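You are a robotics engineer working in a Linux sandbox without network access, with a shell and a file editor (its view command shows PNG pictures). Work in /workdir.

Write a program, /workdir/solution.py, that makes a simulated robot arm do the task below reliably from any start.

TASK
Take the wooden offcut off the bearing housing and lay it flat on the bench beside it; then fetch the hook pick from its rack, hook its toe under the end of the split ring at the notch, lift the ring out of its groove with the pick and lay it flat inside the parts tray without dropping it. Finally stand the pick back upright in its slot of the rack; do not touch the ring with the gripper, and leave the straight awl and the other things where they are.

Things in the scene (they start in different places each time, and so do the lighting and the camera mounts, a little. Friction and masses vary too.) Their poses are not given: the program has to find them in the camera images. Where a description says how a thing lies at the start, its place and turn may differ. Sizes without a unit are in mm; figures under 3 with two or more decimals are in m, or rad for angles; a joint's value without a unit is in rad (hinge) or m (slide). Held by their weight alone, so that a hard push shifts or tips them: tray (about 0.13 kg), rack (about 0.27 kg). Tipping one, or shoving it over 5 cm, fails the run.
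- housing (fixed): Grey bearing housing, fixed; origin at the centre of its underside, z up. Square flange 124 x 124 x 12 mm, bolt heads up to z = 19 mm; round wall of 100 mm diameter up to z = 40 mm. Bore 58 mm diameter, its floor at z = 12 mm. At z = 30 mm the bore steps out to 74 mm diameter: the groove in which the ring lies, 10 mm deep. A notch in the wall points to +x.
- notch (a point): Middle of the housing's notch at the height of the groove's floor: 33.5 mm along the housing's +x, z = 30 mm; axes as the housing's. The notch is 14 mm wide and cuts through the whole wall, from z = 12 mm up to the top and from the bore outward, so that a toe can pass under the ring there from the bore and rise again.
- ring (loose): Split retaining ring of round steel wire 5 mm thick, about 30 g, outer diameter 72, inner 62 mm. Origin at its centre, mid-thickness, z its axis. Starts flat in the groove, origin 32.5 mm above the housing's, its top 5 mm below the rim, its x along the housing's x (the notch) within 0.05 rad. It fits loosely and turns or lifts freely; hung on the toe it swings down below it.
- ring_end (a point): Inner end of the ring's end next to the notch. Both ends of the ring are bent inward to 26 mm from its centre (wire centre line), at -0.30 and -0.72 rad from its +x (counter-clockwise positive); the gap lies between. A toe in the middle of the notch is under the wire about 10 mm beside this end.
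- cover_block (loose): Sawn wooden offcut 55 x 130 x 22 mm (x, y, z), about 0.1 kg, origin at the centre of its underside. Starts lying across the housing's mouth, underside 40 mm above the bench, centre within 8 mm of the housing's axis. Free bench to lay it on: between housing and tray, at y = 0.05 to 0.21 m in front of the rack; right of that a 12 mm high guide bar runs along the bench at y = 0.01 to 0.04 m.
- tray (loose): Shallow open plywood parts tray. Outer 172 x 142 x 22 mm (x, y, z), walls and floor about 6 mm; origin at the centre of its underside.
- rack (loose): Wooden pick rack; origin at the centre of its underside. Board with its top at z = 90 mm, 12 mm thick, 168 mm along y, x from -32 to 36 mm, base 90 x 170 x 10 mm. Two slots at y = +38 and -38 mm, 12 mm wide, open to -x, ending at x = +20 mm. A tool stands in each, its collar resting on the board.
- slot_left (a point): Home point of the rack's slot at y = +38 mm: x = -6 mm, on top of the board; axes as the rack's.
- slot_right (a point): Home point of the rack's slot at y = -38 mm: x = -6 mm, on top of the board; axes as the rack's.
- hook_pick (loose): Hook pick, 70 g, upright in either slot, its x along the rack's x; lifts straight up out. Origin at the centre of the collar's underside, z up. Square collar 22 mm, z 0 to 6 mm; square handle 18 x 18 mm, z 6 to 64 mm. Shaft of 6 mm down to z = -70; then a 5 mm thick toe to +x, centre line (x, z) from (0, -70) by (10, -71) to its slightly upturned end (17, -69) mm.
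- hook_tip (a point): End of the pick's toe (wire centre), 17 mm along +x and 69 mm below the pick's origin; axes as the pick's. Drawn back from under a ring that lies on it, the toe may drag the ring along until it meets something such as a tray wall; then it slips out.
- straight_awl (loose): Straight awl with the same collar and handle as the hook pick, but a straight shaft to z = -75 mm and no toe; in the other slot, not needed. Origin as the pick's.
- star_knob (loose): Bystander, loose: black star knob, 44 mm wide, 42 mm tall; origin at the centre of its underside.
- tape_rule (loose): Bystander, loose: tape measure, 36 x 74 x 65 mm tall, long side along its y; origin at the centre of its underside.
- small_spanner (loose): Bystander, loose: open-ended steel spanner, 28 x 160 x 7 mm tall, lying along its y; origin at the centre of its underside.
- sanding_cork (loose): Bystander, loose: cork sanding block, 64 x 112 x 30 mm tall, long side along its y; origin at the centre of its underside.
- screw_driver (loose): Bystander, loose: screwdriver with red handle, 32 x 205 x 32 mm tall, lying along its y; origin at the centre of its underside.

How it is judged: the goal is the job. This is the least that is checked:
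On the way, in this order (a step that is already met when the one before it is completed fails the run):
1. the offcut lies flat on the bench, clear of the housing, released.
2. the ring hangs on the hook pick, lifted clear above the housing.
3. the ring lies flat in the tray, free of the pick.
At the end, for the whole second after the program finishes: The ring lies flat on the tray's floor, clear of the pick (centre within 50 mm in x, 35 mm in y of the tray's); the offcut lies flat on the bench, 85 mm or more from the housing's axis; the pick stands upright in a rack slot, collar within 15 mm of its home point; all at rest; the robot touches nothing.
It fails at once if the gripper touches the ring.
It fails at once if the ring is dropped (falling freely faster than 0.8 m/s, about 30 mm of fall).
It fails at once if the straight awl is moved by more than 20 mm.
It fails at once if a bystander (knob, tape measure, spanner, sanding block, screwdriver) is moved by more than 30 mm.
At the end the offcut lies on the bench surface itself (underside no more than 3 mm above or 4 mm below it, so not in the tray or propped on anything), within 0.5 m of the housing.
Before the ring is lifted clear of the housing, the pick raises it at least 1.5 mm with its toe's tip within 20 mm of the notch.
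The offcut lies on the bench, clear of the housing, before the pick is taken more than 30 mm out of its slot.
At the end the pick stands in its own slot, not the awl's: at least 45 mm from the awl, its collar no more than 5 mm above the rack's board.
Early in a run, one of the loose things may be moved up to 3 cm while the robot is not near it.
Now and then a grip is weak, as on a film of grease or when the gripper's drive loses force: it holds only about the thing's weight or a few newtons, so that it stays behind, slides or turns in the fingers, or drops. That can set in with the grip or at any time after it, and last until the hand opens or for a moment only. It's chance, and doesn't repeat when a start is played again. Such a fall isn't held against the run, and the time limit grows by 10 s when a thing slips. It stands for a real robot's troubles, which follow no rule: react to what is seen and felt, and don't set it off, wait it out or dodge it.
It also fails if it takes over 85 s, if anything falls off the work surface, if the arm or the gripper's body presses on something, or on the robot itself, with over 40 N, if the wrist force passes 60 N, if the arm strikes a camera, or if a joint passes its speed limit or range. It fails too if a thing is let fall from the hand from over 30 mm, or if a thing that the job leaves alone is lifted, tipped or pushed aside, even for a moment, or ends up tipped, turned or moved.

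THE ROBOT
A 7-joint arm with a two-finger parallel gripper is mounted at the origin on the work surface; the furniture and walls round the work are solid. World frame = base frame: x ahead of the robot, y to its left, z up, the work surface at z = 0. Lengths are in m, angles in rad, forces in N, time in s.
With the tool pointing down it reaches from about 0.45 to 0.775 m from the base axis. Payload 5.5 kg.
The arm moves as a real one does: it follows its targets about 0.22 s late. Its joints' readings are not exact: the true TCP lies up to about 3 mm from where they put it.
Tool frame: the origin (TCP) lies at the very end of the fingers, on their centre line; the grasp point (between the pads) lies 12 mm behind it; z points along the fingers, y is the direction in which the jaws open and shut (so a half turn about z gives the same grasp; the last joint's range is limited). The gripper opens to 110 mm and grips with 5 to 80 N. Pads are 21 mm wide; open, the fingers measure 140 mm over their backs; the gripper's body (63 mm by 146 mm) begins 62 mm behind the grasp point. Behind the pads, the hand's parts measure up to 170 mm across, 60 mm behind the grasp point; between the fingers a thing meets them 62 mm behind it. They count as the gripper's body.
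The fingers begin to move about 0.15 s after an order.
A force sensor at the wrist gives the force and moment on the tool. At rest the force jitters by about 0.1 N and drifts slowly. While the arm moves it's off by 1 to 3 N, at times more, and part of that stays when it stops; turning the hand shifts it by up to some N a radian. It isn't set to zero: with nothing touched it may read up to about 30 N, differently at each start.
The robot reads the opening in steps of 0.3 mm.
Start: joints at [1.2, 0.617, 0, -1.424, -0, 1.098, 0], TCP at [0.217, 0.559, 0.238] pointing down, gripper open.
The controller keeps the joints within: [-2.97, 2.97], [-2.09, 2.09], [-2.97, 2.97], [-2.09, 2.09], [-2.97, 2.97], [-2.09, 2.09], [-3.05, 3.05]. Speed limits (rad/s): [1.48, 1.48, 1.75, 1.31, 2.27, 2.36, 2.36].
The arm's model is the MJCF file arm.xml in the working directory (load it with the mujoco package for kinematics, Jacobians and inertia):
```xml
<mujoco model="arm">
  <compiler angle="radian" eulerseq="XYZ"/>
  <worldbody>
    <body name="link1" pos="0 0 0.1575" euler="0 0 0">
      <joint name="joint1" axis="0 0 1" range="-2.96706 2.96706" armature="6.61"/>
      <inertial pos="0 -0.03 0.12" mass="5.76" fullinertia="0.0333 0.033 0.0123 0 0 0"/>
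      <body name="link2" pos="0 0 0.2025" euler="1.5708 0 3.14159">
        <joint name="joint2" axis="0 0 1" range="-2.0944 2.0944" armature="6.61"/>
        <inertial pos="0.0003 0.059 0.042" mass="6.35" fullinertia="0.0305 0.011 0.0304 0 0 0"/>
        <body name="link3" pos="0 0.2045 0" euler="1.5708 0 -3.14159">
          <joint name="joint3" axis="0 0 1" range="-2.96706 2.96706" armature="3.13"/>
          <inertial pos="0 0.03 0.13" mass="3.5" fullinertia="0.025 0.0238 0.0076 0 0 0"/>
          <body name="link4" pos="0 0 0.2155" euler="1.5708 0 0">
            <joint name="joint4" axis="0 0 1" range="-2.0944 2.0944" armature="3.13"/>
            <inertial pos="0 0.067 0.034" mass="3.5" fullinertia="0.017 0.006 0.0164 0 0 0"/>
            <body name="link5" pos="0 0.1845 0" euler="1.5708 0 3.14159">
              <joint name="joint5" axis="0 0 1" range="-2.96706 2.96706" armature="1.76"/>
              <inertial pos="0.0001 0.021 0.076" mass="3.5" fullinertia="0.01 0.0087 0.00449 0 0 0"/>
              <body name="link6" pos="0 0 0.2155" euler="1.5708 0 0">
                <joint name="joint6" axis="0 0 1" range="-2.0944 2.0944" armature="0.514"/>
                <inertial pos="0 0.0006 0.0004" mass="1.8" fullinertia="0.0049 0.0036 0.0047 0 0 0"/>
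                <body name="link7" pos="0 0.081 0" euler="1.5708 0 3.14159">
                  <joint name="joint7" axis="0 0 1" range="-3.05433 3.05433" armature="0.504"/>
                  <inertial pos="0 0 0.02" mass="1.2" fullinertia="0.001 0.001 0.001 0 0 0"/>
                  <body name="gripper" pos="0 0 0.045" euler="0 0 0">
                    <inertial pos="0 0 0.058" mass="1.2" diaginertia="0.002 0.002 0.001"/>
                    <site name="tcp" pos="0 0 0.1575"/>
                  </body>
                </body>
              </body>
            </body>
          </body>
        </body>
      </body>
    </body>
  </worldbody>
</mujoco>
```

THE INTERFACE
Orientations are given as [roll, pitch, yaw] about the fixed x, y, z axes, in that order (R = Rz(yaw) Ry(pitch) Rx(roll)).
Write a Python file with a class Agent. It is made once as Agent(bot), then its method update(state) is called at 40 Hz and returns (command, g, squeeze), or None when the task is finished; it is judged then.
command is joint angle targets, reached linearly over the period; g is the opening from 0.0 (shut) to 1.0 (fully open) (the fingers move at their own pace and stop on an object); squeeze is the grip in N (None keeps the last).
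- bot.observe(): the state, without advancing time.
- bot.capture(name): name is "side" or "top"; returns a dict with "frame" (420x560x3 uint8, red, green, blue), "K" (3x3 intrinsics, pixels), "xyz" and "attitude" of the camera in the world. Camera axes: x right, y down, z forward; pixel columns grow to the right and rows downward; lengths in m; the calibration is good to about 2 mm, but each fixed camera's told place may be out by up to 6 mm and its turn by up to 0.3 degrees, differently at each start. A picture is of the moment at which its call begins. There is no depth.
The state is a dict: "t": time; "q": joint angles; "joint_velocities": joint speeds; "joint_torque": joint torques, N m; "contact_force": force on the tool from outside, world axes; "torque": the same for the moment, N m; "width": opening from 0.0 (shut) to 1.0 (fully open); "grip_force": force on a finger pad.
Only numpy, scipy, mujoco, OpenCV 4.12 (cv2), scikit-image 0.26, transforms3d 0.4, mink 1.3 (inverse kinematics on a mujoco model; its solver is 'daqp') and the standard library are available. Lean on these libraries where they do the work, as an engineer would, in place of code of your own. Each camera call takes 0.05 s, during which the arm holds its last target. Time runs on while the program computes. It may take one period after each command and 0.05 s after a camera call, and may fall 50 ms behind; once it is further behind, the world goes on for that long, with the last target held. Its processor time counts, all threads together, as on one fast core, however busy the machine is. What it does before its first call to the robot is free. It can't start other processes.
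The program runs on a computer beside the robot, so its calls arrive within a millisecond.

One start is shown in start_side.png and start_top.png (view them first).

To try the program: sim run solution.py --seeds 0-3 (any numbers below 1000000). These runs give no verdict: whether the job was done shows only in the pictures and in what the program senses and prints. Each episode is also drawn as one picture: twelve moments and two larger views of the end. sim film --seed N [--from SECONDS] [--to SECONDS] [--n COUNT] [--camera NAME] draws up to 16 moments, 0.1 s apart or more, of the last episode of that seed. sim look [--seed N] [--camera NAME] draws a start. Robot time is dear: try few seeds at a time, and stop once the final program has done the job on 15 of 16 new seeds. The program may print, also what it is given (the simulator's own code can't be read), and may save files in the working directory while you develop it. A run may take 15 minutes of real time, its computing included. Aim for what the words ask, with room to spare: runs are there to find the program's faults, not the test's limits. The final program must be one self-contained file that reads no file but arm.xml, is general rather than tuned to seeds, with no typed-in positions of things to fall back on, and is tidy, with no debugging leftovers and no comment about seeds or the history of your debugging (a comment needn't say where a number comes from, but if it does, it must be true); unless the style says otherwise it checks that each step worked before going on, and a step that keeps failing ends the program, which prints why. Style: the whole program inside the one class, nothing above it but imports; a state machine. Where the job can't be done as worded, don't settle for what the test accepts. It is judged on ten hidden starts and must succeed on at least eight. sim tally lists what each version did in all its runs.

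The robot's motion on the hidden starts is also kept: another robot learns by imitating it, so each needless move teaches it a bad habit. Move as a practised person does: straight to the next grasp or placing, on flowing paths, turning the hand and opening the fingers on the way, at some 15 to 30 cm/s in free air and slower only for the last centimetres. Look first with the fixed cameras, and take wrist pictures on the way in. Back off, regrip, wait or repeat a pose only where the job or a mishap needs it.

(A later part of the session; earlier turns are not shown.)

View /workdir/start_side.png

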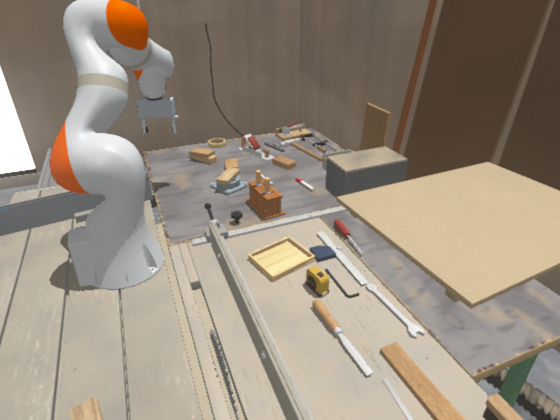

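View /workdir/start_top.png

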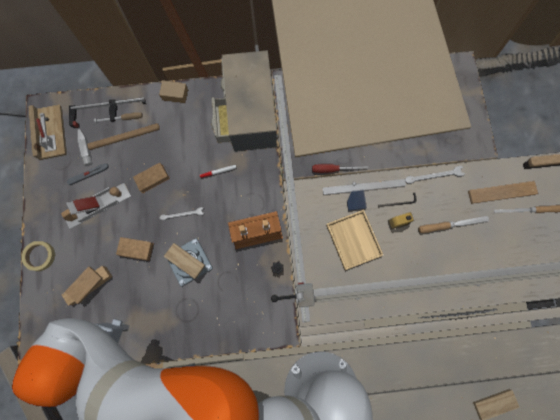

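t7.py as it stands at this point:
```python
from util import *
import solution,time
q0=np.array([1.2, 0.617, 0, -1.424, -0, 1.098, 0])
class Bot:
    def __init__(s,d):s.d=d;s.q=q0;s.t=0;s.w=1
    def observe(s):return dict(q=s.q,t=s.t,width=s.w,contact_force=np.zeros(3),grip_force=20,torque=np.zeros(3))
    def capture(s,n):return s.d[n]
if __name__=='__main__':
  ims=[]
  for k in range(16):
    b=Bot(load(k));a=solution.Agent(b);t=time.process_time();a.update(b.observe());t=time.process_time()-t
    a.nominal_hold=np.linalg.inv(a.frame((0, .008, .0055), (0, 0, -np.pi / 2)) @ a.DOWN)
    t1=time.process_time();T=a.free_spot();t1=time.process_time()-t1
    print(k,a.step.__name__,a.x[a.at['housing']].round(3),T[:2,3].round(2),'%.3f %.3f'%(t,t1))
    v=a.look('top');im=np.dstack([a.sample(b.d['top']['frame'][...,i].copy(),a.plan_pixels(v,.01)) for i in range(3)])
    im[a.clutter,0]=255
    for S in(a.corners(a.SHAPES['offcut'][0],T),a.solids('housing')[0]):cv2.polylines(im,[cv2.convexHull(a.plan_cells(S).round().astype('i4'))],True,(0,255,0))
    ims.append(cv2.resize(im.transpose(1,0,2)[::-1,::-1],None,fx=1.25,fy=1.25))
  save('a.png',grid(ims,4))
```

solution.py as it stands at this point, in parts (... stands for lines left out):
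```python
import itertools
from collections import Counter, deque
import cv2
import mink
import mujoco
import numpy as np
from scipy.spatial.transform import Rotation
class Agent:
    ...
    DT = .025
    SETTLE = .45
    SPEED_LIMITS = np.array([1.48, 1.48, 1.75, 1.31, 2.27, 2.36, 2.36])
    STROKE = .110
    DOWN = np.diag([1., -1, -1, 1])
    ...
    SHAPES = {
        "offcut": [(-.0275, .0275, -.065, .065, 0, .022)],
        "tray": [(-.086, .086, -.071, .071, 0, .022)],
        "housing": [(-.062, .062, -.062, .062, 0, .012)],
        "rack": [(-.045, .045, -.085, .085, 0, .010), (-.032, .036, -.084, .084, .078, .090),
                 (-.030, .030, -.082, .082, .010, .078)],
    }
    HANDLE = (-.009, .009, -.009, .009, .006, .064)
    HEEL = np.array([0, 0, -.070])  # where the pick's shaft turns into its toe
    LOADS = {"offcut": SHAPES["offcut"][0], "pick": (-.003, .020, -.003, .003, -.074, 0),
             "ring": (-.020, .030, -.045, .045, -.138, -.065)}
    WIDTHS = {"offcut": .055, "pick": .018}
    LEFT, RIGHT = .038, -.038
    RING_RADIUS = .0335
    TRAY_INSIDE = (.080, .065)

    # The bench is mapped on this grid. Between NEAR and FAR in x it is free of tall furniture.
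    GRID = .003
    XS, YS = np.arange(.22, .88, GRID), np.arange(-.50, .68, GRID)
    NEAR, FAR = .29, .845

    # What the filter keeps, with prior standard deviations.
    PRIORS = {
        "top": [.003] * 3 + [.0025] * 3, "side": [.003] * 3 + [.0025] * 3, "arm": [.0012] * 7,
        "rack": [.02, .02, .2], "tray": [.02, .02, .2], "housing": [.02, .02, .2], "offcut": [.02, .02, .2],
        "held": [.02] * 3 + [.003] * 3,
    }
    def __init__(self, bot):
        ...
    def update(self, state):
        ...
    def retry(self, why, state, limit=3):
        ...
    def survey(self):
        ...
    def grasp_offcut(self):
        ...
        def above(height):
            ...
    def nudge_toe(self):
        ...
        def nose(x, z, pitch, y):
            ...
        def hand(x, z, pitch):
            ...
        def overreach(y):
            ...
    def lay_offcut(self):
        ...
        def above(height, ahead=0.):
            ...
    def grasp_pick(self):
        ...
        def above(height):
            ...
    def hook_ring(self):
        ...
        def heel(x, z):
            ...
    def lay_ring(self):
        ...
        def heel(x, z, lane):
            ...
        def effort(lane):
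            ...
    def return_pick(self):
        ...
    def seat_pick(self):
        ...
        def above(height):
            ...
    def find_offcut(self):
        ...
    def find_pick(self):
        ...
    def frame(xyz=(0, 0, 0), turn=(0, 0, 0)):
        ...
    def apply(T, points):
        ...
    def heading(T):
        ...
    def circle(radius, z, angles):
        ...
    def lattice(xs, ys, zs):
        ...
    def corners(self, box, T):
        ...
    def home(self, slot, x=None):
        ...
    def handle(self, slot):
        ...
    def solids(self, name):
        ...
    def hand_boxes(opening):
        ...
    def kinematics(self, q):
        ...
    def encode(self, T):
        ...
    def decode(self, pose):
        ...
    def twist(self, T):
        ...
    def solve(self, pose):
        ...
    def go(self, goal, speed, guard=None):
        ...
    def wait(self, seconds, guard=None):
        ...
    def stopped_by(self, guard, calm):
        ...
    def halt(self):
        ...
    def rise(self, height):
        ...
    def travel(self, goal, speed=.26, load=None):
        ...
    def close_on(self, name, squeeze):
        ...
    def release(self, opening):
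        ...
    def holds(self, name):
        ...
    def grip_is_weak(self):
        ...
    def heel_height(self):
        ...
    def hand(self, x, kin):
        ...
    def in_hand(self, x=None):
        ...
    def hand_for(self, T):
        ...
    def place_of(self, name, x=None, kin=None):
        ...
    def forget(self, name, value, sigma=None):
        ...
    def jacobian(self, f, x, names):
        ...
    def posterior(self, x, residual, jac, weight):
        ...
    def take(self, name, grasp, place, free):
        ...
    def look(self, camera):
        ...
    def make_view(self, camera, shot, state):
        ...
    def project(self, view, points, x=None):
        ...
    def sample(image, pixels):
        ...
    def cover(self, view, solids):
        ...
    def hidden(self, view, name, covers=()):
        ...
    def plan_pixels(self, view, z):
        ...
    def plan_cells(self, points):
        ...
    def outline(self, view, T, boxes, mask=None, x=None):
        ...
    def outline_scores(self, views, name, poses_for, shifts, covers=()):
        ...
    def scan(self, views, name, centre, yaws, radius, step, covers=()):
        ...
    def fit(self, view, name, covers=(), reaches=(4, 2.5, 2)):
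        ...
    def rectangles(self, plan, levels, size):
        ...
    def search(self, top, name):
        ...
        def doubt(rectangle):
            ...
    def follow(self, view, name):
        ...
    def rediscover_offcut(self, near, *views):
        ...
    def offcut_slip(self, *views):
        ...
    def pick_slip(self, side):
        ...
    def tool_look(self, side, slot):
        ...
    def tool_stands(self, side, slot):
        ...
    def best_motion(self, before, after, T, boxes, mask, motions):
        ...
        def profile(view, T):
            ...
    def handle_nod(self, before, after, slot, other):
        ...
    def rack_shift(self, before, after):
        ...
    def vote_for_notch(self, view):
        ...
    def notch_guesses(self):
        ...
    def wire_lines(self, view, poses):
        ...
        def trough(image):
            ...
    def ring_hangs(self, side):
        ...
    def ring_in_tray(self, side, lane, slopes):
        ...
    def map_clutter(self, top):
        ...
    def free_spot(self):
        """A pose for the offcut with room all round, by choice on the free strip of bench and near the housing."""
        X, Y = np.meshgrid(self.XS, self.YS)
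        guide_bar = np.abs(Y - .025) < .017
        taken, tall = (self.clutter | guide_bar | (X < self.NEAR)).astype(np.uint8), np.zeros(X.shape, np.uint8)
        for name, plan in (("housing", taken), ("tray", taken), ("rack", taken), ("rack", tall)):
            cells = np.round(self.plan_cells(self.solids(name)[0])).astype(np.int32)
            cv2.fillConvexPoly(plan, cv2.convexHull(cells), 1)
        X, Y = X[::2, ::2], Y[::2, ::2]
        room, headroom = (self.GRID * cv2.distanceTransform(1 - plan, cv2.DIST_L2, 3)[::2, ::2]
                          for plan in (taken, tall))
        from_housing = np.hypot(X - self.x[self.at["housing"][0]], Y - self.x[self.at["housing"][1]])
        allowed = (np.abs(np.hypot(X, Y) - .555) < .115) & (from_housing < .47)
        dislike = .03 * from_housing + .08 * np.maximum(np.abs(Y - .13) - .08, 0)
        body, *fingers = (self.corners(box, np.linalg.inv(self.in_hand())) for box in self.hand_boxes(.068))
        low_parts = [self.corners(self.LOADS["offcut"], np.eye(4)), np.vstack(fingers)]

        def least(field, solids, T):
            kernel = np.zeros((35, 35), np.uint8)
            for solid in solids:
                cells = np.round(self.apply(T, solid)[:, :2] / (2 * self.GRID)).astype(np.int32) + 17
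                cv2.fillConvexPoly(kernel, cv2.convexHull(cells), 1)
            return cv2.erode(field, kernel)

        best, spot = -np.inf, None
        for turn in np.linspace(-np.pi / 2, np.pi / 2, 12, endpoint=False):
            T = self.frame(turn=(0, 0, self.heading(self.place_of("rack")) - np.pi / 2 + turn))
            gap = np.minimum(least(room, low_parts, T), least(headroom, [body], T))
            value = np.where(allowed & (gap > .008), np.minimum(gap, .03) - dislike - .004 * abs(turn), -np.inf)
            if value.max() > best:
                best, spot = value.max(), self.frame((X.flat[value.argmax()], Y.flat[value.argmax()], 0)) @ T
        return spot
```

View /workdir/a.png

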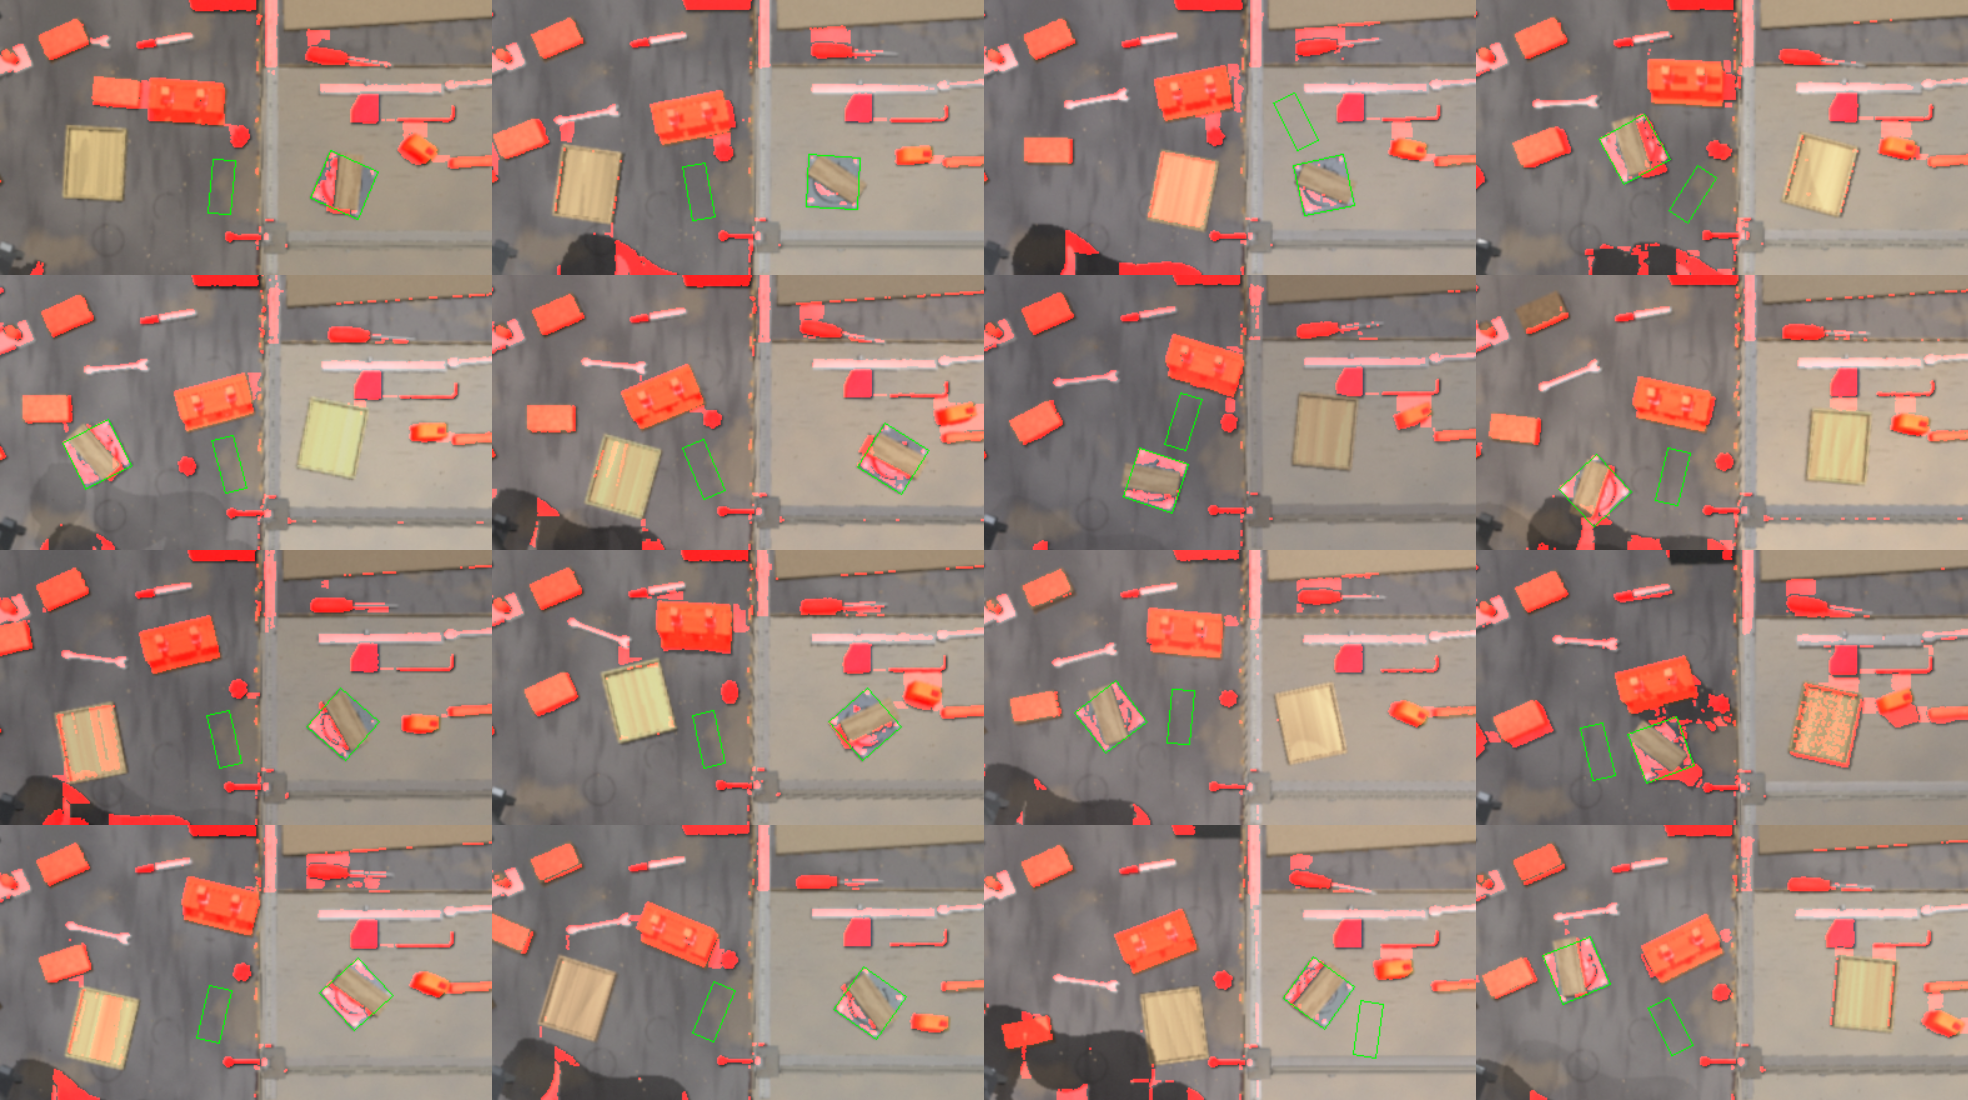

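```bash
cd /workdir; python - <<'E'
s=open('solution.py').read()
def rep(a,b):
    global s
    assert a in s,a
    s=s.replace(a,b)
rep("NEAR, FAR = .29, .845","NEAR, FAR = .325, .845")
rep("taken, tall = (self.clutter | guide_bar | (X < self.NEAR)).astype(np.uint8), np.zeros(X.shape, np.uint8)","tall = (X < self.NEAR).astype(np.uint8)\n        taken = tall | self.clutter | guide_bar")
open('solution.py','w').write(s)
E
python t7.py | cut -c1-70; mkdir -p logs_old; mv logs/* logs_old; cat solution.py devtail.py > dev.py; sim run dev.py --seeds 10-17
```

```text
0 grasp_offcut [ 0.434 -0.145 -0.404] [0.43 0.15] 0.105 0.015
1 grasp_offcut [ 0.441 -0.139 -0.056] [0.43 0.19] 0.101 0.015
2 grasp_offcut [ 0.434 -0.136  0.213] [ 0.59 -0.07] 0.095 0.015
3 grasp_offcut [0.52  0.3   0.508] [0.42 0.17] 0.092 0.014
4 grasp_offcut [0.449 0.447 0.474] [0.42 0.13] 0.096 0.015
5 grasp_offcut [ 0.438 -0.282 -0.554] [0.43 0.17] 0.094 0.015
6 grasp_offcut [ 0.386  0.267 -0.328] [0.53 0.2 ] 0.098 0.015
7 grasp_offcut [ 0.36   0.395 -0.816] [0.42 0.23] 0.091 0.015
8 grasp_offcut [ 0.46  -0.143 -0.709] [0.43 0.15] 0.091 0.015
9 grasp_offcut [ 0.461 -0.215 -0.847] [0.43 0.15] 0.097 0.016
10 grasp_offcut [0.478 0.376 0.664] [0.48 0.21] 0.094 0.016
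11 grasp_offcut [0.399 0.235 0.348] [0.66 0.11] 0.099 0.016
12 grasp_offcut [ 0.473 -0.174 -0.825] [0.43 0.18] 0.098 0.015
13 grasp_offcut [ 0.45  -0.227 -0.616] [0.43 0.15] 0.096 0.015
14 grasp_offcut [ 0.476 -0.124 -0.626] [ 0.6  -0.07] 0.094 0.015
15 grasp_offcut [0.53  0.439 0.385] [0.42 0.17] 0.094 0.015
seed 10: ran (32.8 s)
  peaks (forces smoothed over 0.04 s; joint_speed as a share of its limit): {'wrist_N': 3.51, 'joint_speed': 0.62}
  printed:
    LOG 32585
    [0.0 grasp_offcut]; [3.3 nudge_toe]; 5.5 offcut_slip=0.0015; 8.1 handle_nod=0.13; 8.1 rack_shift=0.0; 8.1 follow(side tray)=True; 9.6 offcut_slip=0.0005; [9.6 lay_offcut]; [12.7 grasp_pick]; 15.7 notch_guesses=3/0 3/0.005 3/-0.005; [15.7 hook_ring]; 20.0 ring_hangs=True; [20.0 lay_ring]; 25.7 ring_in_tray=(0.055, 0.15); 27.1 ring_in_tray=(0.035, 0.0); [27.1 return_pick]; [28.6 seat_pick]; 31.4 tool_stands=True
seed 11: ran (32.07 s, 0.05 s of it while the program computed)
  peaks (forces smoothed over 0.04 s; joint_speed as a share of its limit): {'wrist_N': 6.28, 'joint_speed': 0.62}
  printed:
    LOG 40179
    [0.0 grasp_offcut]; 3.0 follow(top tray)=True; [3.6 nudge_toe]; 5.4 offcut_slip=0.0013; 7.9 handle_nod=0.15; 7.9 rack_shift=0.0; 9.4 offcut_slip=0.0011; [9.4 lay_offcut]; [12.6 grasp_pick]; 15.9 notch_guesses=3/0 0/0 3/0.005; [15.9 hook_ring]; 20.1 ring_hangs=True; [20.1 lay_ring]; 25.0 ring_in_tray=(0.058, 0.15); 26.4 ring_in_tray=(0.033, 0.0); [26.4 return_pick]; [27.9 seat_pick]; 30.7 tool_stands=True
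seed 12: ran (37.95 s)
  peaks (forces smoothed over 0.04 s; joint_speed as a share of its limit): {'wrist_N': 5.52, 'joint_speed': 0.7}
  printed:
    LOG 50555
    [0.0 grasp_offcut]; 4.8 follow(top tray)=True; [5.4 nudge_toe]; 7.5 offcut_slip=0.005; 10.1 handle_nod=0.0; 10.1 rack_shift=0.0; 11.6 offcut_slip=0.0009; [11.6 lay_offcut]; [15.0 grasp_pick]; 18.2 notch_guesses=0/0 0/0.005 0/-0.005; [18.2 hook_ring]; 23.1 ring_hangs=True; [23.1 lay_ring]; 30.4 ring_in_tray=(0.053, 0.15); 31.8 ring_in_tray=(0.033, 0.0); [31.8 return_pick]; [33.8 seat_pick]; 36.6 tool_stands=True
seed 13: ran (37.5 s)
  peaks (forces smoothed over 0.04 s; joint_speed as a share of its limit): {'wrist_N': 5.52, 'joint_speed': 0.67}
  printed:
    LOG 12914
    [0.0 grasp_offcut]; 5.0 follow(top tray)=True; [5.6 nudge_toe]; 7.8 offcut_slip=0.0041; 10.3 handle_nod=0.01; 10.3 rack_shift=0.0; 11.9 offcut_slip=0.0004; [11.9 lay_offcut]; [14.9 grasp_pick]; 18.1 notch_guesses=0/0 0/0.005 0/-0.005; [18.1 hook_ring]; 23.4 ring_hangs=True; [23.4 lay_ring]; 30.7 ring_in_tray=(0.053, 0.15); 32.1 ring_in_tray=(0.035, 0.0); [32.1 return_pick]; [33.3 seat_pick]; 36.1 tool_stands=True
seed 14: ran (38.13 s)
  peaks (forces smoothed over 0.04 s; joint_speed as a share of its limit): {'wrist_N': 5.81, 'joint_speed': 0.62}
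  printed:
    LOG 53337
    Trying again: the pick does not stay in the hand
    [0.0 grasp_offcut]; 4.6 follow(top tray)=True; [5.2 nudge_toe]; 7.6 offcut_slip=0.0033; 10.1 handle_nod=0.0; 10.1 rack_shift=0.0; 11.7 offcut_slip=0.0002; [11.7 lay_offcut]; [14.9 grasp_pick]; 17.6 follow(top tray)=None; [18.5 find_pick]; 19.4 tool_stands=True; [19.4 grasp_pick]; 20.8 follow(top tray)=None; 21.6 notch_guesses=1/0 1/0.005 1/-0.005; [21.6 hook_ring]; 26.6 ring_hangs=True; [26.6 lay_ring]; 31.3 ring_in_tray=(0.053, 0.15); 32.8 ring_in_tray=(0.035, 0.0); [32.8 return_pick]; [34.0 seat_pick]; 36.8 tool_stands=True
seed 15: ran (58.7 s)
  peaks (forces smoothed over 0.04 s; joint_speed as a share of its limit): {'wrist_N': 3.91, 'joint_speed': 0.62}
  printed:
    LOG 55058
    Trying again: the ring does not hang on the toe
    Trying again: the ring does not hang on the toe
    Giving up: the ring does not hang on the toe
    [0.0 grasp_offcut]; [3.4 nudge_toe]; 5.0 offcut_slip=0.0025; 7.5 handle_nod=0.14; 7.5 rack_shift=0.0; 7.5 follow(side tray)=True; 9.1 offcut_slip=0.0016; [9.1 lay_offcut]; [12.3 grasp_pick]; 15.7 notch_guesses=3/0 3/0.005 3/-0.005; [15.7 hook_ring]; 20.2 ring_hangs=True; [20.2 lay_ring]; 27.3 ring_in_tray=(None, None); 28.8 ring_in_tray=(None, None); 28.8 notch_guesses=3/0 3/0.005 3/-0.005; [28.8 hook_ring]; 34.5 ring_hangs=True; [34.5 lay_ring]; 41.6 ring_in_tray=(None, None); 43.0 ring_in_tray=(None, None); 43.0 notch_guesses=3/0 3/0.005 3/-0.005; [43.0 hook_ring]; 48.8 ring_hangs=True; [48.8 lay_ring]; 55.9 ring_in_tray=(None, None); 57.4 ring_in_tray=(None, None)
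seed 16: ran (40.33 s)
  peaks (forces smoothed over 0.04 s; joint_speed as a share of its limit): {'wrist_N': 26.25, 'joint_speed': 0.69}
  printed:
    LOG 62661
    Trying again: the pick does not stay in the hand
    [0.0 grasp_offcut]; 4.7 follow(top tray)=True; [5.3 nudge_toe]; 7.7 offcut_slip=0.0006; 10.2 handle_nod=0.0; 10.2 rack_shift=0.0; 11.8 offcut_slip=0.0005; [11.8 lay_offcut]; [14.9 grasp_pick]; [18.2 find_pick]; 19.1 tool_stands=True; [19.1 grasp_pick]; 21.4 notch_guesses=0/0 0/0.005 0/-0.005; [21.4 hook_ring]; 26.6 ring_hangs=True; [26.6 lay_ring]; 33.2 ring_in_tray=(0.055, 0.0); 34.6 ring_in_tray=(0.035, 0.0); [34.6 return_pick]; [36.1 seat_pick]; 39.0 tool_stands=True
seed 17: ran (32.4 s)
  peaks (forces smoothed over 0.04 s; joint_speed as a share of its limit): {'wrist_N': 7.01, 'joint_speed': 0.6}
  printed:
    LOG 88669
    [0.0 grasp_offcut]; [3.4 nudge_toe]; 5.6 offcut_slip=0.0019; 8.1 handle_nod=0.0; 8.1 rack_shift=0.0; 8.1 follow(side tray)=True; 9.7 offcut_slip=0.001; [9.7 lay_offcut]; [12.7 grasp_pick]; 15.8 notch_guesses=0/0 0/0.005 0/-0.005; [15.8 hook_ring]; 19.9 ring_hangs=True; [19.9 lay_ring]; 25.1 ring_in_tray=(0.058, 0.15); 26.4 ring_in_tray=(0.035, 0.0); [26.4 return_pick]; [28.2 seat_pick]; 31.1 tool_stands=True
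seed 10 drawn, picture: /workdir/pics/film_36_10.png
seed 11 drawn, picture: /workdir/pics/film_36_11.png
seed 12 drawn, picture: /workdir/pics/film_36_12.png
seed 13 drawn, picture: /workdir/pics/film_36_13.png
seed 14 drawn, picture: /workdir/pics/film_36_14.png
seed 15 drawn, picture: /workdir/pics/film_36_15.png
seed 16 drawn, picture: /workdir/pics/film_36_16.png
seed 17 drawn, picture: /workdir/pics/film_36_17.png
8 run
```

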